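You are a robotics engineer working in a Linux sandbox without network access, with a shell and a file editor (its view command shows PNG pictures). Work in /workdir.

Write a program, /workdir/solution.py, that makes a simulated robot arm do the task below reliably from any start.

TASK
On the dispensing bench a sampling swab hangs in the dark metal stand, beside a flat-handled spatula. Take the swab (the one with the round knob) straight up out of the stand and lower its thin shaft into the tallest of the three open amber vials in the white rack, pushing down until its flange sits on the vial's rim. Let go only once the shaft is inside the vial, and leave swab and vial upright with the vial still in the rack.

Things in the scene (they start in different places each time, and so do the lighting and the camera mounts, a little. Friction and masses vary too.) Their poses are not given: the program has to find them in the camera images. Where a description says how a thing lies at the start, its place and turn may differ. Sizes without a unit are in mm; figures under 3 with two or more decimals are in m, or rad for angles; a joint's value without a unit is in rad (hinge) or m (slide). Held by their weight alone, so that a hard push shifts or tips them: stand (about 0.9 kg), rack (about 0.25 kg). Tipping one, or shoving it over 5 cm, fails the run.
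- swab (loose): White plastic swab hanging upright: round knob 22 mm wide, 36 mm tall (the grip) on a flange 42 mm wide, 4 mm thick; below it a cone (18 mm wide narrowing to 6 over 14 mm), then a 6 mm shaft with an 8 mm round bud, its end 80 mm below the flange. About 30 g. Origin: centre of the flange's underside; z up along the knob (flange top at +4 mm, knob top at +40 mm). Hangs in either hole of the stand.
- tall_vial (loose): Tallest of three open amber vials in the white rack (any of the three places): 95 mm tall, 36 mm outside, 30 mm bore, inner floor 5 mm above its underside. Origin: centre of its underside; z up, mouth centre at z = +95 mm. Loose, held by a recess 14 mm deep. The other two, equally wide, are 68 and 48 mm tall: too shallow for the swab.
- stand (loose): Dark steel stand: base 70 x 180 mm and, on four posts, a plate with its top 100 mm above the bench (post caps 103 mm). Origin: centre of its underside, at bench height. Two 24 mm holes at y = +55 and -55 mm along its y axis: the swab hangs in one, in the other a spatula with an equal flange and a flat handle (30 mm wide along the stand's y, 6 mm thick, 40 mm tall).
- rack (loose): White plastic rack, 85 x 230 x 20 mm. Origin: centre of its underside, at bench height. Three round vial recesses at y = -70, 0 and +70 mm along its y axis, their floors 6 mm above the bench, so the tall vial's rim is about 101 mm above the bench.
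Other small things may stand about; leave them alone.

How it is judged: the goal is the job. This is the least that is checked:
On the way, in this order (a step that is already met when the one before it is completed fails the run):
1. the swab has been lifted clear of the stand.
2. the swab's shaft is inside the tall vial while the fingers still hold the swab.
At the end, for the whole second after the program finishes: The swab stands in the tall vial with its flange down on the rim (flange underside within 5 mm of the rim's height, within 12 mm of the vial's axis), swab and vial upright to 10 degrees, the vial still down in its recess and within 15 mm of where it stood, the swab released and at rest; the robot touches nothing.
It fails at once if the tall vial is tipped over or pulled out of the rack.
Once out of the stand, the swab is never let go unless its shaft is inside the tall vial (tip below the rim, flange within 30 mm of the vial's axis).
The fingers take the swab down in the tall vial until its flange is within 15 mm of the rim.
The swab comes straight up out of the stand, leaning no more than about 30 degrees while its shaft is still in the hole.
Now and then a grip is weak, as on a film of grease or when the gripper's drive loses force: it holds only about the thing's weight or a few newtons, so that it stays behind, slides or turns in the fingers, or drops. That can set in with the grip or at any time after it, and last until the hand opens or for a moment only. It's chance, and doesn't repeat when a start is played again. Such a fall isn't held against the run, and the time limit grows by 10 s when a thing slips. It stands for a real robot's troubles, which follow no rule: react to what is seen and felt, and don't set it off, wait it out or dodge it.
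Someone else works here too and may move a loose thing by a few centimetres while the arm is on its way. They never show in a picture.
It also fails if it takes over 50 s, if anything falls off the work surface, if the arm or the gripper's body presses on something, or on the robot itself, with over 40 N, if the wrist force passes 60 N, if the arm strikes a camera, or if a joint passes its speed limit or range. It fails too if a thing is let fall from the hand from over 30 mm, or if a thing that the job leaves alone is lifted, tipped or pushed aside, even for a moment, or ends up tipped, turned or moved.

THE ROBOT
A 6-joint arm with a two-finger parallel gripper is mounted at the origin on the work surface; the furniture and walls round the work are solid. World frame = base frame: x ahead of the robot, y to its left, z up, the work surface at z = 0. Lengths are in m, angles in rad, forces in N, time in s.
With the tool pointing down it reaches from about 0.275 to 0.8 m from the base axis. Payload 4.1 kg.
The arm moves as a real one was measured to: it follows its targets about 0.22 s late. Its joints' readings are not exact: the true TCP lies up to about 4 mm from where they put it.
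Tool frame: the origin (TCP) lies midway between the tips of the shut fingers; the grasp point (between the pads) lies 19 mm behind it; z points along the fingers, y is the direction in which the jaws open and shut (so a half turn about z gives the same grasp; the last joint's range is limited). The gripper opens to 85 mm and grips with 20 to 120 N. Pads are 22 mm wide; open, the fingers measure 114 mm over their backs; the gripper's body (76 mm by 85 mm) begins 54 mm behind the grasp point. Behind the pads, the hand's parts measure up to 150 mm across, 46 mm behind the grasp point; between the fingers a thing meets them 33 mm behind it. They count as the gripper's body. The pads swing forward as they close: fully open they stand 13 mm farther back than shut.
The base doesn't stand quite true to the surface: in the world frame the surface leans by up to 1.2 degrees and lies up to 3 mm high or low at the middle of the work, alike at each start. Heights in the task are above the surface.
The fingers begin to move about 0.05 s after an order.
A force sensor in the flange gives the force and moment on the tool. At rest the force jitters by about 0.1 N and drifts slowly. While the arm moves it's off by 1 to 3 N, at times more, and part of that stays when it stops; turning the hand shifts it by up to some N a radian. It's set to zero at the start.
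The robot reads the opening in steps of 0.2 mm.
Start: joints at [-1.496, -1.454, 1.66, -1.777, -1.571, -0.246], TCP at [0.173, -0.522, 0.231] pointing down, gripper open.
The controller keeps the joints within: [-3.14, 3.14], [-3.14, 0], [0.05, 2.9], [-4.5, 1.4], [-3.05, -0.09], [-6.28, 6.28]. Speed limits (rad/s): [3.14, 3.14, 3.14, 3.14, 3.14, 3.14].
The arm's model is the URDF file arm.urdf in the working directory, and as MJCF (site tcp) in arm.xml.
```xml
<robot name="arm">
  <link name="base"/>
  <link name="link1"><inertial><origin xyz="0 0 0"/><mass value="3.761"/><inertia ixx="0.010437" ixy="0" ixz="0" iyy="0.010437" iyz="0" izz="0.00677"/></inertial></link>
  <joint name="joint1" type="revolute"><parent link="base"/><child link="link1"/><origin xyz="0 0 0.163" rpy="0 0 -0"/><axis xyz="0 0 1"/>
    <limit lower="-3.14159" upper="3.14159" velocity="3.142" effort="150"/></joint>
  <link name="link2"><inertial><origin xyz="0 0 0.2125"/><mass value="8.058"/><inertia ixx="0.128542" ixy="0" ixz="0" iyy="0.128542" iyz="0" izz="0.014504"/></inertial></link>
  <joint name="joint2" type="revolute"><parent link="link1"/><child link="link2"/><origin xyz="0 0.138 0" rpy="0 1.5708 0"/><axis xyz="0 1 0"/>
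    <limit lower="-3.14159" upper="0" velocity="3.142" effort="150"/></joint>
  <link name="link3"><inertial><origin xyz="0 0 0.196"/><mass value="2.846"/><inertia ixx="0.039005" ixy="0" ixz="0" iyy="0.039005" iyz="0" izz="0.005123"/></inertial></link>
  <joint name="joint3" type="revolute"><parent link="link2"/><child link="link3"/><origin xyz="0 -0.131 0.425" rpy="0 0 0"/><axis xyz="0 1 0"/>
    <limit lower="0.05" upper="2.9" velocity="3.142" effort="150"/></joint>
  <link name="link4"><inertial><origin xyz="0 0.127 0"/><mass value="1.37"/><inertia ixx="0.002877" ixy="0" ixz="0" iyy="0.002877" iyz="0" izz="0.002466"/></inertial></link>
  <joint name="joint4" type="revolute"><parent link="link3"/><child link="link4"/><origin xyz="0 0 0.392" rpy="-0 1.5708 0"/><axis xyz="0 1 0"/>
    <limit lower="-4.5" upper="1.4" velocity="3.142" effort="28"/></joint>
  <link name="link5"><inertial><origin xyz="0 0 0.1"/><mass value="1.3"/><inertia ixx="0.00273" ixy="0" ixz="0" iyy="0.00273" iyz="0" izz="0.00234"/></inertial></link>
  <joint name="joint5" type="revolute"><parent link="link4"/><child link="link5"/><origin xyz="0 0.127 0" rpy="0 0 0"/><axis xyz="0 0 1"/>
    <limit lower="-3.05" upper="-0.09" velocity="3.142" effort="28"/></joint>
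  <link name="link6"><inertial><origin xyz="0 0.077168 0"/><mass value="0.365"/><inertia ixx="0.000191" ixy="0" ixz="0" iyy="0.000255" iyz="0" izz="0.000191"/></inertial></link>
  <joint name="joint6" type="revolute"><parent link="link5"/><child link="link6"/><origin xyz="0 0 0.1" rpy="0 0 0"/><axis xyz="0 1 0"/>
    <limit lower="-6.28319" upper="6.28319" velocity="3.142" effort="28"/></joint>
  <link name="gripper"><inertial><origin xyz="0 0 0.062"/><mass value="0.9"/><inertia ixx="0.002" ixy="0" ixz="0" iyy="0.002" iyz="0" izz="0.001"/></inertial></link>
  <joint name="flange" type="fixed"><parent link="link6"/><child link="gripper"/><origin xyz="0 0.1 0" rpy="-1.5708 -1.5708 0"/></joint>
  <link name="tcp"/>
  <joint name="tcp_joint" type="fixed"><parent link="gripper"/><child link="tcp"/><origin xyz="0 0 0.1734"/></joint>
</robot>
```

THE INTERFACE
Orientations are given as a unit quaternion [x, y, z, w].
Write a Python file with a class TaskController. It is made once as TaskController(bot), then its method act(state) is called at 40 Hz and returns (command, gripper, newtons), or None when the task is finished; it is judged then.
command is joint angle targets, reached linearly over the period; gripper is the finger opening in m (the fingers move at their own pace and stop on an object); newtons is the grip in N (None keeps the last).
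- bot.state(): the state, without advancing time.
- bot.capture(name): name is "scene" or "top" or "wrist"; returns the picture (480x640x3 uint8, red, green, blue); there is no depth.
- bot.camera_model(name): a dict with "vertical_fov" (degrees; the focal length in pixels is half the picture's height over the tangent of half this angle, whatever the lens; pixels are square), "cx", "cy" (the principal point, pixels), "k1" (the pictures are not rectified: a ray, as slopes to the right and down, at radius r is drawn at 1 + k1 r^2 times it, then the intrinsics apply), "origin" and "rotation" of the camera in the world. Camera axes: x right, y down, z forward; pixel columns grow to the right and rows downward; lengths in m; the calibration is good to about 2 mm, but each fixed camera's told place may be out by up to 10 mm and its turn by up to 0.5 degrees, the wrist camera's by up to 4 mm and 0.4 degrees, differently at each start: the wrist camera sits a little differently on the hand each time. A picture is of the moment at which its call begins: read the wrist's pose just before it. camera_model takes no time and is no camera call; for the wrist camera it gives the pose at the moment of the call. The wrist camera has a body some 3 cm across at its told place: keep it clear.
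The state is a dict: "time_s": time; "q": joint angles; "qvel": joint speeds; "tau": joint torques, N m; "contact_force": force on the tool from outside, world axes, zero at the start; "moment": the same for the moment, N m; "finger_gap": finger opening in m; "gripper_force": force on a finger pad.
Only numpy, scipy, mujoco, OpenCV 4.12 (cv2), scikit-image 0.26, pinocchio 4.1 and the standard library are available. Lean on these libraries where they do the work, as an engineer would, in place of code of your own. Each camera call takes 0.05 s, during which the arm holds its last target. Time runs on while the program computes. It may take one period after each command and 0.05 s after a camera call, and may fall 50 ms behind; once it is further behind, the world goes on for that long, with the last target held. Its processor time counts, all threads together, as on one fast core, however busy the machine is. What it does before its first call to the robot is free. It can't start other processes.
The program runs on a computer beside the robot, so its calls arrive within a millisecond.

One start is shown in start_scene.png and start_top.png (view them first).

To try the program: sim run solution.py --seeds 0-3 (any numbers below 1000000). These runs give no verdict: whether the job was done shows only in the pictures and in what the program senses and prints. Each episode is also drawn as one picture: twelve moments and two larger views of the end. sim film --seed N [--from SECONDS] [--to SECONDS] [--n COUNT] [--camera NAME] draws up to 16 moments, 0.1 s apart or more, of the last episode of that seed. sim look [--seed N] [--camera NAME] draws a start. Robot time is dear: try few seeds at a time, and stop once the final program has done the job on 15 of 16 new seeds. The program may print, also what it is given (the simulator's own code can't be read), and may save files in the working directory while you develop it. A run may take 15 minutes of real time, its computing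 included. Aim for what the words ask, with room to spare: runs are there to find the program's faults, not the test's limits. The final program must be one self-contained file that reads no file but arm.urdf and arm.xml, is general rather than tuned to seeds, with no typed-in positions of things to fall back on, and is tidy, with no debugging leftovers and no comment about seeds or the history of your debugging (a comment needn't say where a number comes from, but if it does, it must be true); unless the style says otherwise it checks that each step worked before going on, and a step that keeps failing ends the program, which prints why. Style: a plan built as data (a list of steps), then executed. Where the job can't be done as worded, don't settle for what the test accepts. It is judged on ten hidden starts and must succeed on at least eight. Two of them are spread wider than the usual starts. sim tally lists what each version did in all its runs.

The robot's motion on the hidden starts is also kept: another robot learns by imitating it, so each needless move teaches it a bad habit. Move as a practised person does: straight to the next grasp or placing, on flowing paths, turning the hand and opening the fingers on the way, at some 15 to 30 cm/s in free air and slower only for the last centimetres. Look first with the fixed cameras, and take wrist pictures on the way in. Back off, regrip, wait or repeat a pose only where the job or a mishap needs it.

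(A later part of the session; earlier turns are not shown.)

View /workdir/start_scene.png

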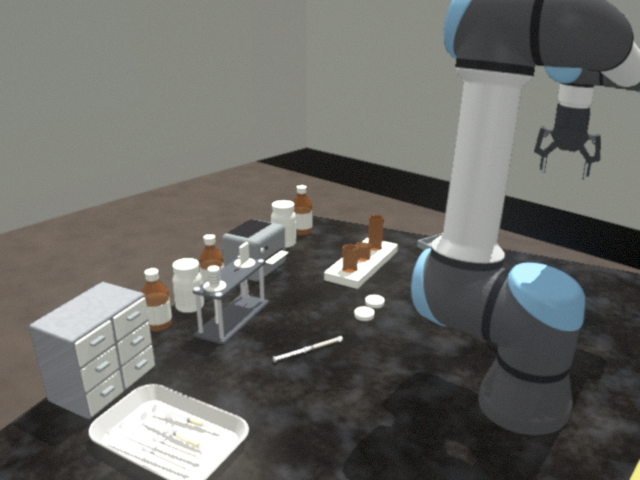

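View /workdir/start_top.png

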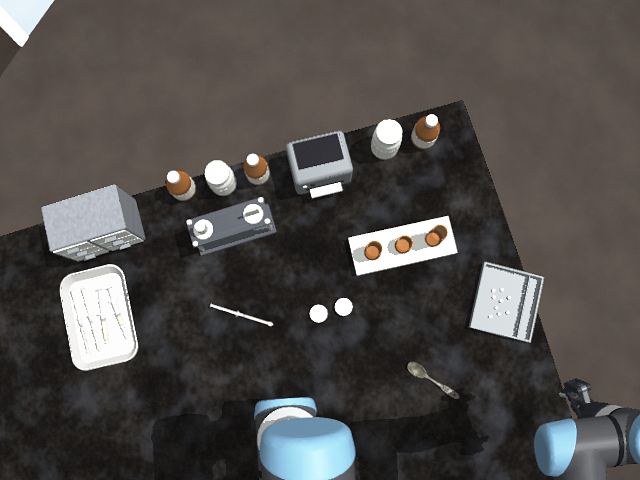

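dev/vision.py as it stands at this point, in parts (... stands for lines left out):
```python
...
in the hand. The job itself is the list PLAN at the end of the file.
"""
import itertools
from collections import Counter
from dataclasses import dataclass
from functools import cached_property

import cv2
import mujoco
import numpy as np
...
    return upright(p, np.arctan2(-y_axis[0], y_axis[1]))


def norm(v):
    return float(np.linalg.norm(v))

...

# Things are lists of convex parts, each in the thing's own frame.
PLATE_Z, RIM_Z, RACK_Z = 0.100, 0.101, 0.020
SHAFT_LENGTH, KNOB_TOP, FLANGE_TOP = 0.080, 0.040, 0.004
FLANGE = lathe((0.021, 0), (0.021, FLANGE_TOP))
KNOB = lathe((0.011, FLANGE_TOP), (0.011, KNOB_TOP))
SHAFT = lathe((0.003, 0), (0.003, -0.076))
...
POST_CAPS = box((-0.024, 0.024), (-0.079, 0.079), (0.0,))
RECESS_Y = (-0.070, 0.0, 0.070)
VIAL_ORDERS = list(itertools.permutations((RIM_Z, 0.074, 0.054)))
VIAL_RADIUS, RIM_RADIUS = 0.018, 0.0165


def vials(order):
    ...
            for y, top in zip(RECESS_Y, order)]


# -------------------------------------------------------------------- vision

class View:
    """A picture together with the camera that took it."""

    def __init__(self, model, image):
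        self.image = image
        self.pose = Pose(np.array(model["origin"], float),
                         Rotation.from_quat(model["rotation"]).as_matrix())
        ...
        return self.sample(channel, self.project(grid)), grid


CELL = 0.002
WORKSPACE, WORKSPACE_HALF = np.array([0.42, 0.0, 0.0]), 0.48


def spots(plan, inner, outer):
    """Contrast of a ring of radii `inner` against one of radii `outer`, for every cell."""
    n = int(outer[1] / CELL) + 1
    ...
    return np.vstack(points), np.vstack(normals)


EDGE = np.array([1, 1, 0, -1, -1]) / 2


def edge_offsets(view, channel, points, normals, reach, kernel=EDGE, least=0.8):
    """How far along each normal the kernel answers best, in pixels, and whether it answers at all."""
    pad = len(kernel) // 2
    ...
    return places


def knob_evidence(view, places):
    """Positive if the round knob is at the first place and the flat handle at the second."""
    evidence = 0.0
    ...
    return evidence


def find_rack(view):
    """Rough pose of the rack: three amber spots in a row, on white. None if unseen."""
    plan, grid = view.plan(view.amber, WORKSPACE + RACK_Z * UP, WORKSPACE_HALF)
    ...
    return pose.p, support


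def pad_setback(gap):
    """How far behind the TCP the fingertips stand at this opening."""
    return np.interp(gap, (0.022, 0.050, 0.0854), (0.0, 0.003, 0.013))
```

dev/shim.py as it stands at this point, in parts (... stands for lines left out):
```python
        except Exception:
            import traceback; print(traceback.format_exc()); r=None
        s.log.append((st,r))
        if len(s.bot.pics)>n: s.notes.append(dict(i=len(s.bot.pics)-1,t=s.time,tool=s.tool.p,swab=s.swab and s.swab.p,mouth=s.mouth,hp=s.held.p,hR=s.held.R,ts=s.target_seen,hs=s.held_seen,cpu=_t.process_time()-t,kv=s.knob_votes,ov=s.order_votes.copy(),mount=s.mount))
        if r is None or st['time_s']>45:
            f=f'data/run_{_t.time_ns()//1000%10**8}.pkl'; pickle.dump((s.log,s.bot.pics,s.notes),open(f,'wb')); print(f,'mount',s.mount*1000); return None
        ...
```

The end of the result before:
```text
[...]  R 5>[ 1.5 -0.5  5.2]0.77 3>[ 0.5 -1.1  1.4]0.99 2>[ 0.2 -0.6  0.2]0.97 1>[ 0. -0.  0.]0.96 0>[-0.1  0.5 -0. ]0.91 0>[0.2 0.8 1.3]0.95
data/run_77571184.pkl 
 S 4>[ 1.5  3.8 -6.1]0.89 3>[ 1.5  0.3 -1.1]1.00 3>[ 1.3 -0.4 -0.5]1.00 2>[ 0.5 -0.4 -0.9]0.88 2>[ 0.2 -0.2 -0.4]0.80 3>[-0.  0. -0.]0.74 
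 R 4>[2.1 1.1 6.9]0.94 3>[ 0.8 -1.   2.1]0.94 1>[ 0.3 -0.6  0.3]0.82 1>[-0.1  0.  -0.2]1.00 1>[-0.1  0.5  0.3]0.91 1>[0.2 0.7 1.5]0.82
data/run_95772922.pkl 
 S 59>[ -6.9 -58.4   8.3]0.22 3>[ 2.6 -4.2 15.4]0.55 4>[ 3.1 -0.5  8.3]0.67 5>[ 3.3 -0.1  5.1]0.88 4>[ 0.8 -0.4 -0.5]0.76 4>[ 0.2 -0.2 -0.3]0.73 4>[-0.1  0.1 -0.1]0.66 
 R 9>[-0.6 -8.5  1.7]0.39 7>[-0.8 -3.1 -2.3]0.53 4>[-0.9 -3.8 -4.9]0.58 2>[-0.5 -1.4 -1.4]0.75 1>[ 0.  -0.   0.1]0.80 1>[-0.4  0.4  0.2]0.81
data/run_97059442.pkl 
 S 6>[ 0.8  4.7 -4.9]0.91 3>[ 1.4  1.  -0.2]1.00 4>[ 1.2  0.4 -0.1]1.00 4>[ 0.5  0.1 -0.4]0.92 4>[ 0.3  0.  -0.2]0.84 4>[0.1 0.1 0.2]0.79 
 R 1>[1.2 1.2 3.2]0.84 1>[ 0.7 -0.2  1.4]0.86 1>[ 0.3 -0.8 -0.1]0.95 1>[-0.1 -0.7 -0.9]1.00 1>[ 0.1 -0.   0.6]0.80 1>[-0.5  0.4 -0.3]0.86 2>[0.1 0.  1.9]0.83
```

```bash
cd /workdir; sh dev/build.sh; cat dev/rec.py > dev/drop.py; cat >> dev/drop.py <<'E'
def _exp(s):
    start=s.path.p.copy()
    goal=s.seat_pose(); goal=Pose(np.r_[goal.p[:2],.26],goal.R)
    while norm((s.path.p-start)[:2])<.45*norm((goal.p-start)[:2]): yield from s.drive(goal)
    s.gap=.026
    for _ in range(8): yield from s.drive(goal)
    s.gap=.05; goal=s.path.pose(.25)
    for k in range(5):
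        for _ in range(24): yield from s.drive(goal)
        s.picture('wrist')
    s.picture('top'); s.picture('scene')
PLAN[5:]=[Step('x',_exp,{})]
E
time sim run dev/drop.py --seeds 11-12
```

```text
seed 11: ran (10.17 s)
  peaks (forces smoothed over 0.04 s; joint_speed as a share of its limit): {'wrist_N': 3.64, 'joint_speed': 0.27}
  printed:
    Done after 8.8 s: the swab stands in the tall vial.
    data/run_17372366.pkl mount [ 1.8489 -0.4667 -1.4838]
seed 12: ran (10.5 s)
  peaks (forces smoothed over 0.04 s; joint_speed as a share of its limit): {'wrist_N': 4.05, 'joint_speed': 0.25}
  printed:
    Done after 9.2 s: the swab stands in the tall vial.
    data/run_15812336.pkl mount [-2.7946  0.7801  2.1027]
seed 11 drawn, picture: /workdir/pics/film_17_11.png
seed 12 drawn, picture: /workdir/pics/film_17_12.png
2 run

real	0m30.887s
user	0m0.036s
sys	0m0.013s
```

```bash
cd /workdir; mv data/run_17372366.pkl data/drop_a.pkl; mv data/run_15812336.pkl data/drop_b.pkl; python3 -c "
import pickle,cv2,numpy as np
rows=[]
for f in 'ab':
    l,p,n=pickle.load(open(f'data/drop_{f}.pkl','rb'));rows.append(np.hstack([cv2.resize(x[3],(480,360)) for x in p[-7:-3]]));rows.append(np.hstack([x[3] for x in p[-3:]]))
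cv2.imwrite('m.png',np.vstack(rows)[...,::-1])"; sim tally
```

View /workdir/m.png

```text
version 1, dev/snap.py: 4 runs, on seeds 0-3; peak wrist force 0 N, highest fall 0 mm, largest shift of a thing to be left alone 0 mm
version 2, dev/hover.py: 2 runs, on seeds 1-2; peak wrist force 1 N, highest fall 0 mm, largest shift of a thing to be left alone 0 mm
version 3, dev/rec.py: 1 runs, on seeds 1; peak wrist force 6 N, highest fall 0 mm, largest shift of a thing to be left alone 0 mm
version 4, dev/rec.py: 8 runs, on seeds 10-17; peak wrist force 10 N, highest fall 0 mm, largest shift of a thing to be left alone 0 mm
version 5, dev/drop.py: 2 runs, on seeds 11-12; peak wrist force 4 N, highest fall 144 mm, largest shift of a thing to be left alone 1 mm
The program as it stands hasn't run.
```

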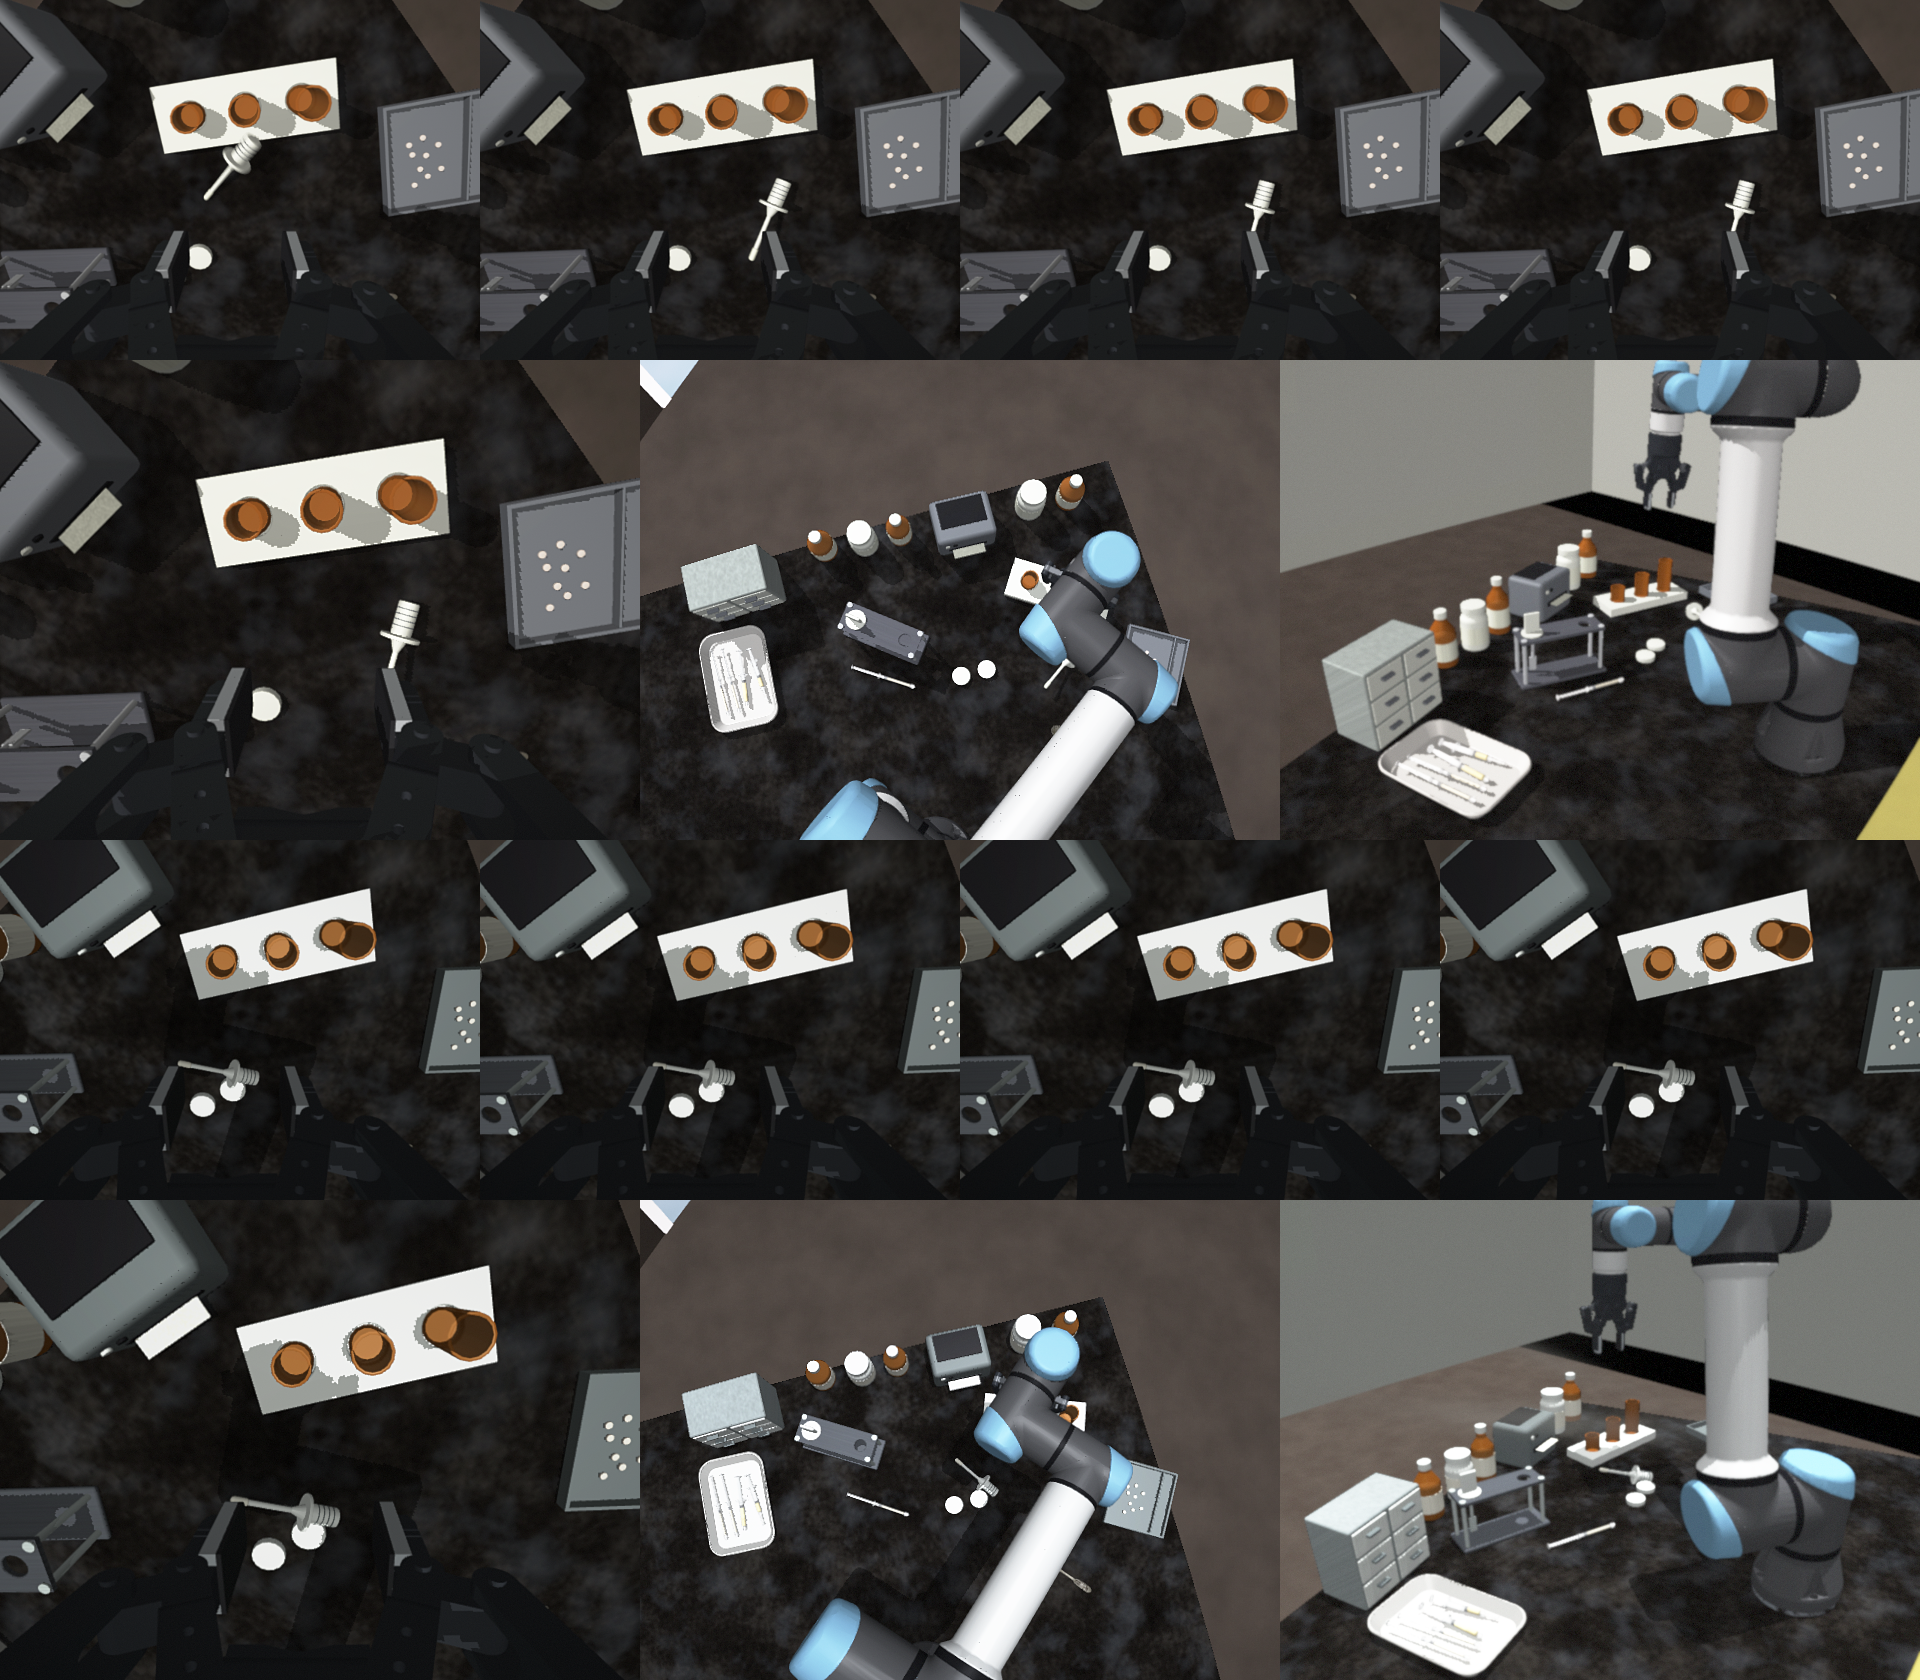

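```bash
cd /workdir; python3 - <<'E'
s=open('dev/vision.py').read()
a=s.index('def knob_evidence');b=s.index('def find_rack')
s=s[:a]+'''def roundness_of_grip(view, pose):
    """Positive if the flange at pose (y along the stand) carries the round knob, negative if the flat handle."""
    shares = []
    for head in (SWAB_HEAD, SPATULA_HEAD):
        fitted, _ = fit(view, view.white, silhouette(view, head), pose, (0.003, 0.003, 0.003, 0, 0, 0), (4, 2))
        points, normals = outline(view, [fitted(head[1])], spacing=1.0)
        if len(points) == 0:
            return 0.0
        rising, falling = (edge_offsets(view, view.white, points, normals, 1, kernel, 0.5)[1]
                           for kernel in (EDGE, -EDGE))
        shares.append(np.mean(rising | falling))
    return shares[0] - shares[1]


'''+s[b:]
s=s.replace('''def norm(v):''','''def lying(p, axis):
    """Pose at p with z along axis and y level."""
    y = np.cross(axis, UP) / norm(np.cross(axis, UP))
    return Pose(np.array(p, float), np.c_[np.cross(y, axis), y, axis])


def bearing(p):
    return np.arctan2(p[1], p[0])


def norm(v):''')
s=s.replace('''def pad_setback(gap):''','''def find_fallen(view, near, occluders):
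    """The swab lying on the bench within about 20 cm of `near`, and the support for it."""
    best = None, 0.0
    for heading in np.radians(np.arange(0, 360, 15)):
        level = np.array([np.cos(heading), np.sin(heading), 0.0])
        place = np.append(near[:2], FLANGE_RADIUS)
        place = scan(view, view.white, lambda pose: outline(view, [pose(part) for part in SWAB], spacing=4.0),
                     lying(place, level), 0.2).p
        for slope in (-0.27, 0.22):      # resting on the knob, or on the bud
            found = fit(view, view.white, silhouette(view, SWAB, occluders),
                        lying(place, np.cos(slope) * level + np.sin(slope) * UP),
                        (0.004, 0.006, 0.006, 0.15, 0.05, 0), (10, 6, 3, 2))
            if found[1] > best[1] and view.inside(view.project(found[0].p), 30):
                best = found
    return best


def pad_setback(gap):''')
s=s.replace("SHAFT_LENGTH, KNOB_TOP, FLANGE_TOP = 0.080, 0.040, 0.004\nFLANGE = lathe((0.021, 0), (0.021, FLANGE_TOP))","SHAFT_LENGTH, KNOB_TOP, FLANGE_TOP, FLANGE_RADIUS = 0.080, 0.040, 0.004, 0.021\nFLANGE = lathe((FLANGE_RADIUS, 0), (FLANGE_RADIUS, FLANGE_TOP))")
s=s.replace("VIAL_RADIUS, RIM_RADIUS = 0.018, 0.0165\n","VIAL_RADIUS, RIM_RADIUS, VIAL_FLOOR_Z = 0.018, 0.0165, 0.011\nTALL_VIAL = lathe((VIAL_RADIUS, RACK_Z - RIM_Z), (VIAL_RADIUS, 0))\n")
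s=s.replace('''CELL = 0.002
WORKSPACE, WORKSPACE_HALF = np.array([0.42, 0.0, 0.0]), 0.48


''','')
s=s.replace('''# -------------------------------------------------------------------- vision
''','''# -------------------------------------------------------------------- vision

CELL = 0.002                             # of a plan view
WORKSPACE, WORKSPACE_HALF = np.array([0.42, 0.0, 0.0]), 0.48   # the square ahead of the arm that is searched
EDGE = np.array([1, 1, 0, -1, -1]) / 2   # bright inside, dark outside; half-pixel steps

''').replace('''EDGE = np.array([1, 1, 0, -1, -1]) / 2


def edge''','def edge')
s=s.replace("import Counter","import Counter, deque").replace("from dataclasses import dataclass\n","from dataclasses import dataclass, field\n").replace("import cached_property\n","import cached_property\nfrom typing import Callable\n")
open('dev/vision.py','w').write(s)
E
cat > dev/control.py <<'E'


# -------------------------------------------------------------------- motion

PERIOD = 0.025
SERVO_LEAD = 0.095                       # targets lead the path by this time, to offset the arm's lag
CRUISE, CLIMB = 0.28, 0.20               # m/s
BRAKING = 0.55                           # m/s^2
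TURN_RATE, TURN_BRAKING = 1.2, 2.5       # rad/s, rad/s^2
JOINT_RATE = 2.6                         # rad/s
FLIP = np.diag([1.0, -1.0, -1.0])        # between an upright frame and the tool pointing down

# Spheres (x, y, z, radius) round fingers, knuckles, body and camera, in the tool frame.
HAND = np.array([(0, side * y, z, r) for side in (1, -1)
                 for y, z, r in ((0.028, -0.020, 0.011), (0.045, -0.065, 0.022))]
                + [(0, 0, -0.105, 0.045), (0, 0, -0.160, 0.045), (0.081, 0.005, -0.141, 0.030)])


class Arm:
    def __init__(self):
        self.model = mujoco.MjModel.from_xml_path("arm.xml")
        self.data = mujoco.MjData(self.model)
        self.site = self.model.site("tcp").id

    def pose(self, q):
        self.data.qpos[:] = q
        mujoco.mj_kinematics(self.model, self.data)
        return Pose(self.data.site_xpos[self.site].copy(), self.data.site_xmat[self.site].reshape(3, 3).copy())

    def solve(self, goal, q, margin=0.0):
        """Joint angles near q that put the tool at goal, or None."""
        q, J = np.array(q), np.zeros((6, 6))
        for _ in range(30):
            now = self.pose(q)
            error = np.r_[goal.p - now.p, Rotation.from_matrix(goal.R @ now.R.T).as_rotvec()]
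            if np.abs(error).max() < 1e-5:
                low, high = self.model.jnt_range.T
                return q if np.all((q > low + margin) & (q < high - margin)) else None
            mujoco.mj_comPos(self.model, self.data)
            mujoco.mj_jacSite(self.model, self.data, J[:3], J[3:], self.site)
            q += np.clip(J.T @ np.linalg.solve(J @ J.T + 1e-5 * np.eye(6), error), -0.3, 0.3)
        return None

    def rehearse(self, q, goal, height):
        """Joint angles after going from q to goal by way of `height`, or None if the arm can't."""
        path = Path(self.pose(q))
        start, attitude, twist = np.append(path.p[:2], height), path.attitude, path.turn_left(goal)
        for share in np.linspace(0, 1, 9):
            path.p = start + share * (np.append(goal.p[:2], height) - start)
            path.attitude = turn(share * twist) @ attitude
            q = self.solve(path.pose(), q, margin=0.2)
            if q is None:
                return None
        return self.solve(goal, q, margin=0.2)

    def clearance(self, q, columns):
        """Least distance of hand and wrist from the bench and from upright columns (x, y, radius, top)."""
        centres = np.vstack([self.pose(q)(HAND[:, :3])]
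                            + [self.data.body(name).xpos for name in ("link4", "link5", "link6")])
        radii = np.append(HAND[:, 3], [0.06] * 3)
        beside = np.linalg.norm(centres[:, None, :2] - columns[:, :2], axis=-1) - columns[:, 2]
        over = centres[:, 2:] - columns[:, 3]
        distance = np.hypot(np.maximum(beside, 0), np.maximum(over, 0)).min(1)
        return np.min(np.minimum(distance, centres[:, 2]) - radii)


def pursue(error, velocity, limit, braking):
    """Next velocity on the way to closing `error`, within the speed and acceleration limits."""
    distance, ease = norm(error), 0.05 * braking
    speed = min(limit, np.sqrt(2 * braking * distance + ease ** 2) - ease)
    change = error * speed / max(distance, 1e-9) - velocity
    return velocity + change * min(1.0, 1.4 * braking * PERIOD / max(norm(change), 1e-9))


class Path:
    """A smooth tool path that chases a goal which may change at any time.

    Orientation is kept relative to the bearing from the base, so the hand swings round with the arm.
    """

    def __init__(self, pose):
        self.p, self.attitude = pose.p.copy(), turn(-bearing(pose.p) * UP) @ pose.R
        self.velocity, self.spin = np.zeros(3), np.zeros(3)

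    def turn_left(self, goal):
        return Rotation.from_matrix(turn(-bearing(goal.p) * UP) @ goal.R @ self.attitude.T).as_rotvec()

    def advance(self, goal, climb):
        error = goal.p - self.p
        self.velocity[2:] = pursue(error[2:], self.velocity[2:], climb, BRAKING)
        self.velocity[:2] = pursue(error[:2], self.velocity[:2],
                                   np.sqrt(CRUISE ** 2 - self.velocity[2] ** 2), BRAKING)
        self.spin = pursue(self.turn_left(goal), self.spin, TURN_RATE, TURN_BRAKING)
        self.p = self.p + self.velocity * PERIOD
        self.attitude = turn(self.spin * PERIOD) @ self.attitude

    def pose(self, lead=0.0):
        p = self.p + lead * self.velocity
        return Pose(p, turn(bearing(p) * UP) @ turn(lead * self.spin) @ self.attitude)

    def rest(self):
        """Where braking from now on would end."""
        return self.pose(max(norm(self.velocity) / BRAKING, norm(self.spin) / TURN_BRAKING) / 2)


# ------------------------------------------------------------------- the job

OPEN_GAP = 0.052
KNOB_GAP = (0.018, 0.027)                # finger openings that mean the knob is held
GRIP_FORCE, FIRM_FORCE = 30.0, 80.0      # N: the usual grip, and the answer to a slip
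TOP_GRASP = Pose(0.014 * UP, FLIP)       # the tool in the swab's frame
TRAVEL_Z = 0.23                          # fingertips over everything on the bench
CARRY_Z = 0.17                           # swab's tip over the spatula's handle
SEARCH_Z = 0.28
TOUCH_FORCE = 4.0                        # N
LOOK_EVERY = 0.22                        # s
SHARP_SPEED = 0.17                       # m/s; pictures taken faster may be blurred
TRIES = 3


def slanted_grasp(angle):
    """The tool in the swab's frame, holding the knob at `angle` to its axis, clear of the flange."""
    return Pose(np.array([-0.005, 0.0, FLANGE_TOP + 0.004 + 0.011 * np.sin(angle)]), turn([0, angle, 0]) @ FLIP)


def standing(p):
    """An upright pose at p that faces away from the base."""
    return upright(p, bearing(p))


class Mishap(Exception):
    """A step went wrong; `resume` names the step to go on from, if not the same one."""

    def __init__(self, why, resume=None):
        super().__init__(why)
        self.resume = resume


class TaskController:
    def __init__(self, bot):
        self.bot, self.arm = bot, Arm()
        self.state = self.time = self.tool = self.path = self.path_time = self.deadline = None
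        self.q, self.gap, self.force = None, None, GRIP_FORCE
        self.speed = 0.0
        self.mount = np.zeros(3)         # correction to the wrist camera's place, tool frame
        self.hole = self.spatula = None  # the two places in the stand
        self.swab = self.rack = self.mouth = None
        self.order_votes = np.zeros(len(VIAL_ORDERS))
        self.grasp = TOP_GRASP           # the planned grasp
        self.held = TOP_GRASP.inv()      # the swab in the tool frame, as last seen
        self.seat_turn = 0.0             # turn of the swab about the vial's axis when it is put in
        self.target_seen = self.held_seen = self.looked = -np.inf
        self.run = self.execute()

    def act(self, state):
        self.sense(state)
        return next(self.run, None)

    def execute(self):
        """Run the plan; a mishap leads to the step it names, and a step that keeps failing ends the run."""
        self.q, self.gap = self.state["q"], self.state["finger_gap"]
        self.path, self.path_time = Path(self.tool), self.time
        steps = {step.name: step for step in PLAN}
        failures, step = Counter(), PLAN[0]
        while step:
            self.deadline = self.time + step.longest
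            try:
                chosen = yield from step.action(self, **step.settings)
                step = steps.get(chosen or step.then)
            except Mishap as mishap:
                print(f"{self.time:.1f} s, {step.name}: {mishap}")
                failures[step.name] += 1
                if failures[step.name] >= step.tries:
                    print(f"Giving up: '{step.name}' failed {step.tries} times.")
                    return
                step = steps[mishap.resume or step.name]
        print(f"Done after {self.time:.1f} s: the swab stands in the tall vial.")

    # Sensing

    def sense(self, state):
        tool = self.arm.pose(state["q"])
        if self.state and state["time_s"] > self.time + PERIOD / 2:
            self.speed = norm(tool.p - self.tool.p) / (state["time_s"] - self.time)
        self.state, self.time, self.tool = state, state["time_s"], tool

    def picture(self, camera):
        self.sense(self.bot.state())
        view = View(self.bot.camera_model(camera), self.bot.capture(camera))
        if camera == "wrist":
            view.pose.p += self.tool.R @ self.mount
        return view

    def finger_shapes(self):
        return [self.tool(part) for part in fingers(self.state["finger_gap"])]

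    def locate_head(self, view, place, reach):
        """Flange and knob of the upright swab near place, and the support. A blurred picture leaves the height."""
        contour = silhouette(view, SWAB_HEAD, self.finger_shapes())
        pose = scan(view, view.white, contour, upright(place), reach)
        pose, support = fit(view, view.white, contour, pose,
                            (0.005, 0.005, 0.008 * (self.speed < SHARP_SPEED), 0, 0, 0))
        return pose.p, support * (abs(pose.p[2] - PLATE_Z) < 0.025)

    def watch_stand(self, view):
        """Follow the swab in the stand, and make sure it is not the spatula."""
        if not view.inside(view.project(self.hole), 25):
            return
        across = self.spatula - self.hole
        place, support = self.locate_head(view, self.hole, 0.07)
        roundness = roundness_of_grip(view, along(place, across))
        if roundness < -0.1:
            for side in (1, -1):
                other, backing = self.locate_head(view, place + side * across, 0.025)
                if backing > support and roundness_of_grip(view, along(other, across)) > 0.1:
                    self.hole, self.spatula = other, place
                    self.swab = standing(other)
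                    return
        elif support > 0.4:
            self.hole, self.spatula, self.swab = place, place + across, standing(place)
            if support > 0.55 and roundness > 0 and self.speed < SHARP_SPEED + 0.05:
                self.target_seen = self.time

    def watch_standing(self, view):
        """Follow the swab where it stands in a vial."""
        place, support = self.locate_head(view, self.swab.p, 0.02)
        if support > 0.45:
            self.swab, self.target_seen = standing(place), self.time

    def watch_fallen(self, view):
        """Follow the swab where it lies on the bench."""
        contour = silhouette(view, SWAB, self.finger_shapes())
        pose, support = fit(view, view.white, contour, scan(view, view.white, contour, self.swab, 0.02),
                            (0.004, 0.004, 0.004, 0.08, 0.04, 0))
        if support > 0.5:
            self.swab, self.target_seen = lying(pose.p, pose.R[:, 2]), self.time

    def vial_tops(self):
        """The vials' mouths in the rack's frame, the tallest first."""
        order = VIAL_ORDERS[self.order_votes.argmax()]
        return np.array([(0, y, top) for top, y in sorted(zip(order, RECESS_Y), reverse=True)])

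    def watch_rack(self, view):
        """Follow the tall vial's mouth."""
        if not view.inside(view.project(self.mouth - 0.02 * UP), 25):
            return
        scores, poses = match_vials(view, self.rack, 0.08)
        self.order_votes += scores
        order, place = self.order_votes.argmax(), self.vial_tops()[0]
        if scores[order] < 0.5:
            return
        swab = self.tool @ self.held
        in_front = [swab(part) for part in (FLANGE, SHAFT, BUD)]
        rough = scan(view, view.orange, silhouette(view, [TALL_VIAL], in_front), upright(poses[order](place)), 0.02)
        rim, support = fit_rim(view, rough.p, in_front)
        if support > 0.6 and abs(rim[2] - RIM_Z) < 0.015 and self.speed < SHARP_SPEED + 0.05:
            self.mouth, self.target_seen = rim, self.time
        elif support > 0.35 and self.time > self.target_seen + 2 * LOOK_EVERY:
            self.mouth = rough.p
        self.rack = Pose(self.mouth - self.rack.R @ place, self.rack.R)

    def watch_hand(self, view):
        """Measure how the swab lies between the fingers, and grip harder if it has slipped."""
        contour = silhouette(view, SWAB, self.finger_shapes())
        sigma = (0.002, 0.001, 0.004, 0.01, 0.03, 0)
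        last = self.tool @ self.held
        pose, support = fit(view, view.white, contour, last, sigma)
        if support < 0.6:
            knob = upright(0.027 * UP)
            slips = [upright(-slide * UP) for slide in (0.008, 0.016, -0.008)]
            slips += [knob @ Pose(np.zeros(3), turn([0, tilt, 0])) @ knob.inv() for tilt in (0.2, -0.2, 0.4, -0.4)]
            for slip in slips:
                other, backing = fit(view, view.white, contour, last @ slip, sigma, (8, 4, 2))
                if backing > max(support + 0.1, 0.6):
                    pose, support = other, backing
        if support > 0.5:
            self.held, self.held_seen = self.tool.inv() @ pose, self.time
            if norm(self.held.p - self.grasp.inv().p) > 0.007:
                self.force = FIRM_FORCE

    def watch_carry(self, view):
        self.watch_hand(view)
        self.watch_rack(view)

    def watch_entry(self, view):
        """While the shaft goes in, check that the vial is still round it."""
        self.watch_hand(view)
        scores, poses = match_vials(view, self.rack, 0.05)
        order = self.order_votes.argmax()
        if scores[order] > 0.6 and norm(poses[order].p - self.rack.p) > 0.015:
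            self.rack = poses[order]
            self.mouth = self.rack(self.vial_tops()[0])
            raise Mishap("the vial has moved", "carry")

    def check_grip(self):
        pad_force = self.state["gripper_force"]
        unseen = self.time > self.held_seen + 3 * LOOK_EVERY
        if self.state["finger_gap"] < KNOB_GAP[0] or (pad_force < 1.0 and unseen):
            raise Mishap("the swab slipped out of the fingers", "search")
        if pad_force < 0.75 * GRIP_FORCE:
            self.force = FIRM_FORCE

    # Moving

    def drive(self, goal, climb=CLIMB, watch=None):
        """One period on the way to goal, then a wrist picture for `watch` if one is due."""
        if self.time > self.deadline:
            raise Mishap("it takes too long")
        for _ in range(int(np.clip(round((self.time - self.path_time) / PERIOD), 1, 3))):
            self.path.advance(goal, climb)
        self.path_time = self.time
        looking = watch is not None and self.time >= self.looked + LOOK_EVERY
        # The target stands still during a picture, so it is sent half that pause ahead.
        q = self.arm.solve(self.path.pose(SERVO_LEAD + PERIOD * looking), self.q)
        if q is None:
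            raise Mishap("the goal is out of reach")
        self.q = self.q + np.clip(q - self.q, -2 * JOINT_RATE * PERIOD, 2 * JOINT_RATE * PERIOD)
        yield self.q, self.gap, self.force
        if looking:
            self.looked = self.time
            watch(self.picture("wrist"))

    def hold(self, longest, until=lambda: False):
        goal, end = self.path.rest(), self.time + longest
        while self.time < end and not until():
            yield from self.drive(goal)

    def go(self, goal, tolerance=0.003):
        while norm(goal.p - self.tool.p) > tolerance or norm(self.path.turn_left(goal)) > 10 * tolerance:
            yield from self.drive(goal)

    def stop_short(self):
        """Give up the way that the arm still lags behind its path."""
        self.path = Path(Pose(self.tool.p, self.path.pose().R))

    def home_in(self, target, height, gate, watch, sight=np.inf, check=lambda: None):
        """Travel at `height` and curve down onto target(); pass `gate` above it only when lined up."""
        waiting = self.time
        while True:
            check()
            goal, here = target(), self.path.pose()
            off = norm((goal.p - here.p)[:2]) + 0.1 * norm(self.path.turn_left(goal))
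            above = here.p[2] - goal.p[2]
            lined_up = off < 0.005 and self.time < self.target_seen + 3 * LOOK_EVERY
            if lined_up and above < gate:
                return
            if off > 0.02 or lined_up:
                waiting = self.time
            elif self.time > waiting + 2.0:
                raise Mishap("the wrist camera does not find the target")
            aim = goal
            if not lined_up:
                aim = Pose(goal.p + min(gate + 0.9 * off, max(gate, height - goal.p[2])) * UP, goal.R)
                if above < gate - 0.008:
                    aim = Pose(np.append(here.p[:2], aim.p[2]), here.R)
            descent = min(CLIMB, 0.11 + 1.6 * max(above - gate, 0))
            yield from self.drive(aim, descent if aim.p[2] < here.p[2] else CLIMB, watch if off < sight else None)

    def grasp_pose(self):
        return self.swab @ self.grasp

    def seat_pose(self):
        return upright(self.mouth, bearing(self.mouth) + self.seat_turn) @ self.held.inv()

    # Steps

    def calibrate(self):
        """Correct the wrist camera's place by where it sees the fingertips."""
        view = self.picture("wrist")
        contour = silhouette(view, finger_strips(self.state["finger_gap"]))
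        seen = scan(view, view.white, contour, self.tool, 0.008)
        seen, support = fit(view, view.white, contour, seen, (0.004, 0.004, 0.004, 0, 0, 0))
        shift = (self.tool.p - seen.p) @ self.tool.R
        if support > 0.6 and norm(shift) < 0.01:
            self.mount += shift
        else:
            print("The fingertips are not clear in the picture; using the wrist camera's told place.")
        yield from ()

    def survey(self):
        """Find swab and tall vial with the fixed cameras."""
        top = self.picture("top")
        places, rack = find_flanges(top, WORKSPACE, WORKSPACE_HALF), find_rack(top)
        if places is None or rack is None:
            raise Mishap(f"the {'stand' if places is None else 'rack'} is not in the top picture")
        self.spatula, self.hole = sorted(places, key=lambda p: roundness_of_grip(top, along(p, places[1] - places[0])))
        self.swab = standing(self.hole)
        from_side, _ = match_vials(self.picture("scene"), rack, 0.045)
        from_above, poses = match_vials(top, rack, 0.02)
        self.order_votes = from_side + from_above
        self.rack = poses[self.order_votes.argmax()]
        self.mouth = self.rack(self.vial_tops()[0])
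        yield from ()

    def reach(self, watch, gate, slow):
        """Bring the open fingers round the knob."""
        self.gap, self.force = OPEN_GAP, GRIP_FORCE
        watch = getattr(self, watch)
        yield from self.home_in(self.grasp_pose, TRAVEL_Z, gate, watch, sight=0.20)
        free = self.state["contact_force"][2]
        while True:
            goal = self.grasp_pose()
            left = goal.p - self.tool.p
            if norm(left) < 0.002 and self.state["finger_gap"] > OPEN_GAP - 0.005:
                return
            if norm((goal.p - self.path.p)[:2]) > 0.012:
                raise Mishap("the swab has moved")
            if self.state["contact_force"][2] - free > 2 * TOUCH_FORCE:
                self.stop_short()
                yield from self.go(Pose(self.tool.p + 0.002 * UP, goal.R), 0.001)
                if norm(left) < 0.008:
                    return
                self.target_seen = -np.inf
                raise Mishap("the fingers met something on the way down")
            yield from self.drive(goal, min(0.11, 0.01 + slow * abs(left[2])), watch if -left[2] > 0.025 else None)

    def grip(self):
        self.gap, self.held = 0.0, self.grasp.inv()
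        yield from self.hold(0.7, lambda: self.state["gripper_force"] > 0.5 * GRIP_FORCE)
        yield from self.hold(PERIOD)
        self.held_seen = self.time
        gap, pad_force = self.state["finger_gap"], self.state["gripper_force"]
        if not KNOB_GAP[0] < gap < KNOB_GAP[1] or pad_force < 0.2 * GRIP_FORCE:
            raise Mishap(f"no hold on the knob ({1000 * gap:.0f} mm, {pad_force:.0f} N)", "search")

    def lift(self, clear_z):
        """Go straight up until the swab is seen in the hand with its tip above clear_z."""
        start, began = self.path.pose(), self.time
        goal = Pose(np.append(start.p[:2], CARRY_Z + SHAFT_LENGTH + self.grasp.p[2]), start.R)
        while (self.tool @ self.held)(-SHAFT_LENGTH * UP)[2] < clear_z or self.held_seen <= began:
            self.check_grip()
            yield from self.drive(goal, watch=self.watch_hand)

    def carry(self, gate):
        """Bring the swab's tip to `gate` above the middle of the tall vial's mouth."""
        self.target_seen = -np.inf
        height = CARRY_Z + SHAFT_LENGTH + self.seat_pose().p[2] - self.mouth[2]
        yield from self.home_in(self.seat_pose, height, SHAFT_LENGTH + gate, self.watch_carry, check=self.check_grip)

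    def insert(self, creep, creep_from, overtravel):
        """Lower the shaft into the vial until the flange is felt on the rim."""
        seat = self.seat_pose()
        recent = deque([self.state["contact_force"][2]], maxlen=16)
        while True:
            self.check_grip()
            above = (self.tool @ self.held).p[2] - self.mouth[2]
            push = self.state["contact_force"][2] - np.median(recent)
            recent.append(self.state["contact_force"][2])
            if push > (TOUCH_FORCE if above < 0.01 else 2 * TOUCH_FORCE):
                self.stop_short()
                if above > 0.01:
                    raise Mishap("the swab met something above the rim", "carry")
                return
            if self.tool.p[2] < seat.p[2] - overtravel:      # a weak grip slides before it pushes that hard
                return
            free_way = max(above + self.path.p[2] - self.tool.p[2] - creep_from, 0)
            yield from self.drive(Pose(seat.p - (overtravel + 0.001) * UP, seat.R),
                                  min(0.12, creep + 4.5 * free_way), self.watch_entry)

    def release(self):
        self.gap = OPEN_GAP
        yield from self.hold(1.0, lambda: self.state["finger_gap"] > 0.035)
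        if self.state["finger_gap"] <= 0.035:
            raise Mishap("the fingers did not open")

    def withdraw(self, distance):
        """Leave straight up, and look whether the swab stands on the rim."""
        start = self.path.pose()
        yield from self.go(Pose(start.p + distance * UP, start.R))
        place, support = self.locate_head(self.picture("wrist"), self.mouth, 0.008)
        if support < 0.3 or norm(place - self.mouth) > 0.012:
            raise Mishap("the swab is not seen on the rim", "search")

    def search(self, spots):
        """Find the swab after it has left the fingers; returns the step that fetches it."""
        self.gap, self.force, self.target_seen = OPEN_GAP, GRIP_FORCE, -np.inf
        self.grasp, self.seat_turn = TOP_GRASP, 0.0
        lost = standing(np.append(self.path.pose(0.2).p[:2], SEARCH_Z))
        yield from self.hold(0.6, lambda: self.speed < 0.1 and self.state["finger_gap"] > 0.04)
        for spot in [None, *spots]:
            if spot:
                here = self.path.rest()
                yield from self.go(Pose(np.append(here.p[:2], max(here.p[2], TRAVEL_Z)), here.R), 0.04)
                yield from self.go(standing(lost(np.array([*spot, 0]))) @ Pose(np.zeros(3), FLIP))
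            view = self.picture("wrist")
            tall, *short = self.rack(self.vial_tops())
            for place, step in ((self.hole, "reach"), (tall, "reach into vial"),
                                *((np.append(p[:2], VIAL_FLOOR_Z + SHAFT_LENGTH), "reach short vial") for p in short)):
                if view.inside(view.project(place), 25):
                    found, support = self.locate_head(view, place, 0.02)
                    if support > 0.55:
                        self.swab = standing(found)
                        return step
            if spot:
                fallen, support = find_fallen(view, self.tool.p, self.finger_shapes())
                if support > 0.6:
                    self.swab = lying(fallen.p, fallen.R[:, 2])
                    return "plan pick-up"
        raise Mishap("the swab is nowhere to be seen")

    def plan_pick_up(self, slants, turns):
        """Choose a slanted grasp of the lying swab from which the arm can also stand it in the vial."""
        yield from self.hold(0.2)
        before, view = self.swab, self.picture("wrist")
        self.watch_fallen(view)
        if self.target_seen < self.time or norm(self.swab.p - before.p) > 0.004:
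            raise Mishap("the swab is still rolling", "search")
        columns = np.array([(*(self.hole + share * (self.spatula - self.hole))[:2], 0.045, 0.105) for share in (0, 0.5, 1)]
                           + [(*self.spatula[:2], 0.02, 0.145)]
                           + [(*p[:2], 0.045, RACK_Z) for p in self.rack(self.vial_tops() * 1.1)]
                           + [(*p[:2], VIAL_RADIUS, p[2]) for p in self.rack(self.vial_tops())])
        options = []
        for slant in np.radians(slants):
            grasp = slanted_grasp(np.arccos(self.swab.R[2, 2]) - slant)
            picking = self.arm.rehearse(self.q, self.swab @ grasp, TRAVEL_Z)
            if picking is None:
                continue
            for seat_turn in np.pi + np.radians(turns):
                seat = upright(self.mouth, bearing(self.mouth) + seat_turn) @ grasp
                seating = self.arm.rehearse(picking, seat, TRAVEL_Z)
                if seating is not None:
                    room = [min(self.arm.clearance(q, columns), 0.012) for q in (picking, seating)]
                    if min(room) > 0:
                        cost = np.abs(seating - picking).max() + 3 * abs(slant - np.pi / 4) - 300 * sum(room)
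                        options.append((cost, grasp, seat_turn))
        if not options:
            raise Mishap("the hand can't get at the swab where it lies")
        _, self.grasp, self.seat_turn = min(options, key=lambda option: option[0])


@dataclass
class Step:
    name: str
    action: Callable
    then: str | None                     # the next step, unless the action chooses one
    settings: dict = field(default_factory=dict)
    tries: int = TRIES
    longest: float = 12.0                # s


Job = TaskController
PLAN = [
    Step("calibrate", Job.calibrate, "survey"),
    Step("survey", Job.survey, "reach"),
    Step("reach", Job.reach, "grip", dict(watch="watch_stand", gate=0.040, slow=8.0)),
    Step("grip", Job.grip, "lift"),
    Step("lift", Job.lift, "carry", dict(clear_z=PLATE_Z)),
    Step("carry", Job.carry, "insert", dict(gate=0.012)),
    Step("insert", Job.insert, "release", dict(creep=0.012, creep_from=0.003, overtravel=0.006)),
    Step("release", Job.release, "withdraw"),
    Step("withdraw", Job.withdraw, None, dict(distance=0.065)),

    # Only after the swab has slipped out of the fingers:
    Step("search", Job.search, None, dict(spots=[(0, 0), (-0.12, 0), (0, -0.18), (0, 0.18)]), tries=2, longest=20.0),
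    Step("reach into vial", Job.reach, "grip in vial", dict(watch="watch_standing", gate=0.040, slow=8.0)),
    Step("grip in vial", Job.grip, "insert"),
    Step("reach short vial", Job.reach, "grip", dict(watch="watch_standing", gate=0.040, slow=8.0)),
    Step("plan pick-up", Job.plan_pick_up, "reach fallen", dict(slants=(30, 45, 55), turns=range(-90, 91, 30))),
    Step("reach fallen", Job.reach, "grip", dict(watch="watch_fallen", gate=0.130, slow=2.5)),
]
E
sed -i 's/kv=s.knob_votes,/kv=0,gf=s.force,/; s/>45:/>55:/' dev/shim.py; sh dev/build.sh
cat > dev/t5.py <<'E'
import sys;sys.path.insert(0,'.')
from solution import *
import solution as S,pickle,glob,time
np.set_printoptions(precision=1,suppress=True,linewidth=250)
A=Arm()
for f in sorted(glob.glob('data/run*')):
    log,pics,notes=pickle.load(open(f,'rb'));a=[];b=[];c=[];d=[]
    top=View(*pics[1][2:]);F=find_flanges(top,WORKSPACE,WORKSPACE_HALF);F=F[np.argsort(np.linalg.norm(F-notes[-1]['swab'],axis=1))];ax=F[1]-F[0]
    C=TaskController(None);C.mount=notes[-1]['mount'];rk=find_rack(top);C.order_votes=notes[-1]['ov'];o=C.order_votes.argmax();rk=Pose(notes[-1]['mouth']-rk.R@C.vial_tops()[0],rk.R)
    for n in notes[1:]:
        _,st,m,im=pics[n['i']];v=View(m,im);C.sense(st);C.speed=0;T=C.tool;v.pose.p+=T.R@n['mount'];tr=notes[-1]['swab']
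        if n is notes[-1]:
            p,s=C.locate_head(v,n['mouth'],.008);d.append(f"END {(p-n['mouth'])*1e3}{s:.2f}")
        elif st['finger_gap']>.04:
            if v.inside(v.project(tr),25): a.append('%.2f/%.2f'%(roundness_of_grip(v,along(tr,ax)),roundness_of_grip(v,along(C.locate_head(v,tr+ax,.01)[0],ax))))
        else:
            b.append('%.2f'%fit(v,v.white,silhouette(v,SWAB,C.finger_shapes()),T@Pose(n['hp'],n['hR']),(.002,.001,.004,.01,.03,0))[1])
            if v.inside(v.project(notes[-1]['mouth']),25):
                s,P=match_vials(v,rk,.08);c.append('%.2f:%.0f%s'%(s[o],1e3*norm(P[o].p-rk.p),'' if s.argmax()==o else '!'))
    print(f,d,'top %.2f %.2f'%tuple(roundness_of_grip(top,along(p,ax)) for p in F),'\n round',*a,'\n held',*b,'\n rack',*c)
for f in 'ab':
    log,pics,notes=pickle.load(open(f'data/drop_{f}.pkl','rb'))
    for k in (-6,-3):
        _,st,m,im=pics[k];v=View(m,im);C.sense(st);v.pose.p+=C.tool.R@notes[-1]['mount'];t=time.process_time()
        p,s=find_fallen(v,C.tool.p,C.finger_shapes());print(p.p*1e3,p.R[:,2]*100,s,time.process_time()-t)
E
python3 dev/t5.py
```

```text
data/run_11274305.pkl ['END [ 0.1  0.2 -2.5]0.72'] top 0.39 -0.36 
 round 0.56/0.00 -0.01/-0.31 0.19/-0.49 0.56/-0.49 0.71/-0.40 0.57/-0.47 0.50/-0.76 
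 held 0.71 0.75 0.87 0.75 0.91 0.96 0.96 0.96 0.95 0.65 0.72 0.85 0.80 0.82 
 rack 0.83:3 0.92:5 0.87:5 0.83:3 0.83:2 0.80:0 0.77:0 0.74:0 0.71:0 0.69:2 0.69:2
data/run_16540330.pkl ['END [-0.6 -0.7 -2.1]0.94'] top 0.34 -0.21 
 round 0.73/0.00 0.82/-0.68 0.72/-0.84 0.44/-0.42 0.39/-0.41 0.48/-0.54 
 held 0.70 0.81 0.95 0.86 0.92 0.74 0.79 0.92 0.93 0.88 0.95 0.96 0.79 0.69 0.69 0.68 
 rack 0.71:4 0.94:5 0.95:4 0.96:2 0.94:2 0.93:2 0.88:2 0.84:2! 0.83:2! 0.82:2! 0.81:2!
data/run_60685645.pkl ['END [-0.2  0.9 -5.7]0.88'] top 0.31 -0.36 
 round 0.60/-0.52 0.86/-0.79 0.77/-0.69 0.60/-0.58 
 held 0.72 0.75 0.89 0.77 0.89 0.88 0.91 0.91 0.83 0.90 0.83 0.92 0.78 0.90 0.69 0.67 0.68 0.71 0.69 
 rack 0.93:2 0.92:2 0.93:2 0.94:2 0.93:2 0.90:2 0.85:2 0.81:2 0.80:2! 0.79:2! 0.79:2! 0.78:2!
data/run_70739733.pkl ['END [ 0.9 -0.8  1.4]0.62'] top 0.28 -0.49 
 round 0.60/0.00 0.60/-0.66 0.67/-0.72 0.57/-0.52 0.55/-0.46 0.51/-0.15 
 held 0.82 0.84 0.86 0.82 0.76 0.79 0.79 0.90 0.69 0.62 0.73 0.89 0.92 0.75 0.65 0.64 0.61 
 rack 0.94:4 0.94:5 0.94:3 0.95:4 0.93:4 0.90:4 0.80:6! 0.65:6! 0.58:6! 0.55:6! 0.54:6!
data/run_73267219.pkl ['END [ 0.4  0.2 -0.7]0.67'] top 0.36 -0.33 
 round 0.75/0.00 0.68/-0.88 0.69/-0.64 0.62/-0.41 0.54/-0.33 0.43/-0.37 
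 held 0.58 0.76 0.86 0.81 0.80 0.93 0.95 0.93 0.93 0.93 0.93 0.93 0.78 0.82 0.68 0.65 0.61 0.61 
 rack 0.89:5 0.89:5 0.90:7 0.91:7 0.90:7 0.87:7 0.83:7! 0.80:9! 0.79:7! 0.78:7!
data/run_7497781.pkl ['END [ 1.7 -1.3 -3.1]0.76'] top 0.31 -0.16 
 round 0.79/0.00 0.83/-0.58 0.78/-0.77 0.62/-0.62 0.55/-0.59 0.36/-0.43 0.38/-0.00 
 held 0.71 0.81 0.80 0.82 0.86 0.86 0.86 0.89 0.61 0.65 0.71 0.80 0.79 0.71 0.65 0.67 0.67 0.67 0.67 
 rack 0.77:3 0.75:7 0.83:8 0.84:6 0.82:6 0.80:8 0.72:10! 0.62:11! 0.58:15! 0.56:15! 0.54:13! 0.52:13!
data/run_77571184.pkl ['END [ 0.9 -0.5 -0.1]0.55'] top 0.42 -0.45 
 round 0.66/-0.64 0.72/-0.56 0.53/-0.56 0.58/-0.48 0.47/-0.24 0.31/-0.01 
 held 0.81 0.81 0.90 0.90 0.93 0.71 0.89 0.92 0.92 0.78 0.58 0.71 0.82 0.93 0.70 0.67 0.64 0.64 
 rack 0.86:4! 0.94:3 0.89:2 0.93:2 0.93:2 0.91:2 0.87:2 0.82:2! 0.80:2! 0.79:2! 0.78:2!
data/run_95772922.pkl ['END [-0.9 -0.2 -0.8]0.86'] top 0.09 -0.40 
 round 0.27/0.00 0.11/-0.19 0.23/-0.53 0.42/-0.40 0.27/-0.43 0.50/-0.52 0.37/-0.64 
 held 0.85 0.84 0.95 0.95 0.94 0.80 0.81 0.98 0.98 0.98 0.98 0.98 0.89 0.82 0.79 0.73 0.71 0.76 0.72 0.69 
 rack 0.92:8! 0.91:7 0.94:4 0.95:4 0.94:2 0.91:2 0.87:2 0.84:2 0.82:2 0.81:2 0.80:2 0.81:2 0.80:2
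data/run_97059442.pkl ['END [ 0.7  0.1 -2.6]0.66'] top 0.40 -0.47 
 round 0.76/-0.47 0.81/-0.74 0.60/-0.61 0.59/-0.39 0.56/-0.31 0.43/-0.32 
 held 0.81 0.81 0.89 0.88 0.84 0.89 0.93 0.95 0.95 0.92 0.95 0.81 0.78 0.62 0.62 0.64 0.64 
 rack 0.82:2 0.89:3 0.87:2 0.92:2 0.85:2 0.82:2 0.83:2 0.79:2 0.81:2 0.80:2 0.79:2 0.79:2
[ 413.9 -273.7   22.8] [ 63.6 -72.8 -25.6] 0.9230769230769231 2.128482945
[ 406.7 -280.6   22.2] [ 71.9 -64.1 -26.9] 0.9811320754716981 2.081991788
[ 428.1 -112.    20. ] [-58.2 -77.  -26.2] 0.8378378378378378 2.1215370789999994
[ 428.1 -112.    19.9] [-58.1 -77.1 -26.1] 0.8378378378378378 2.081867038000002
```

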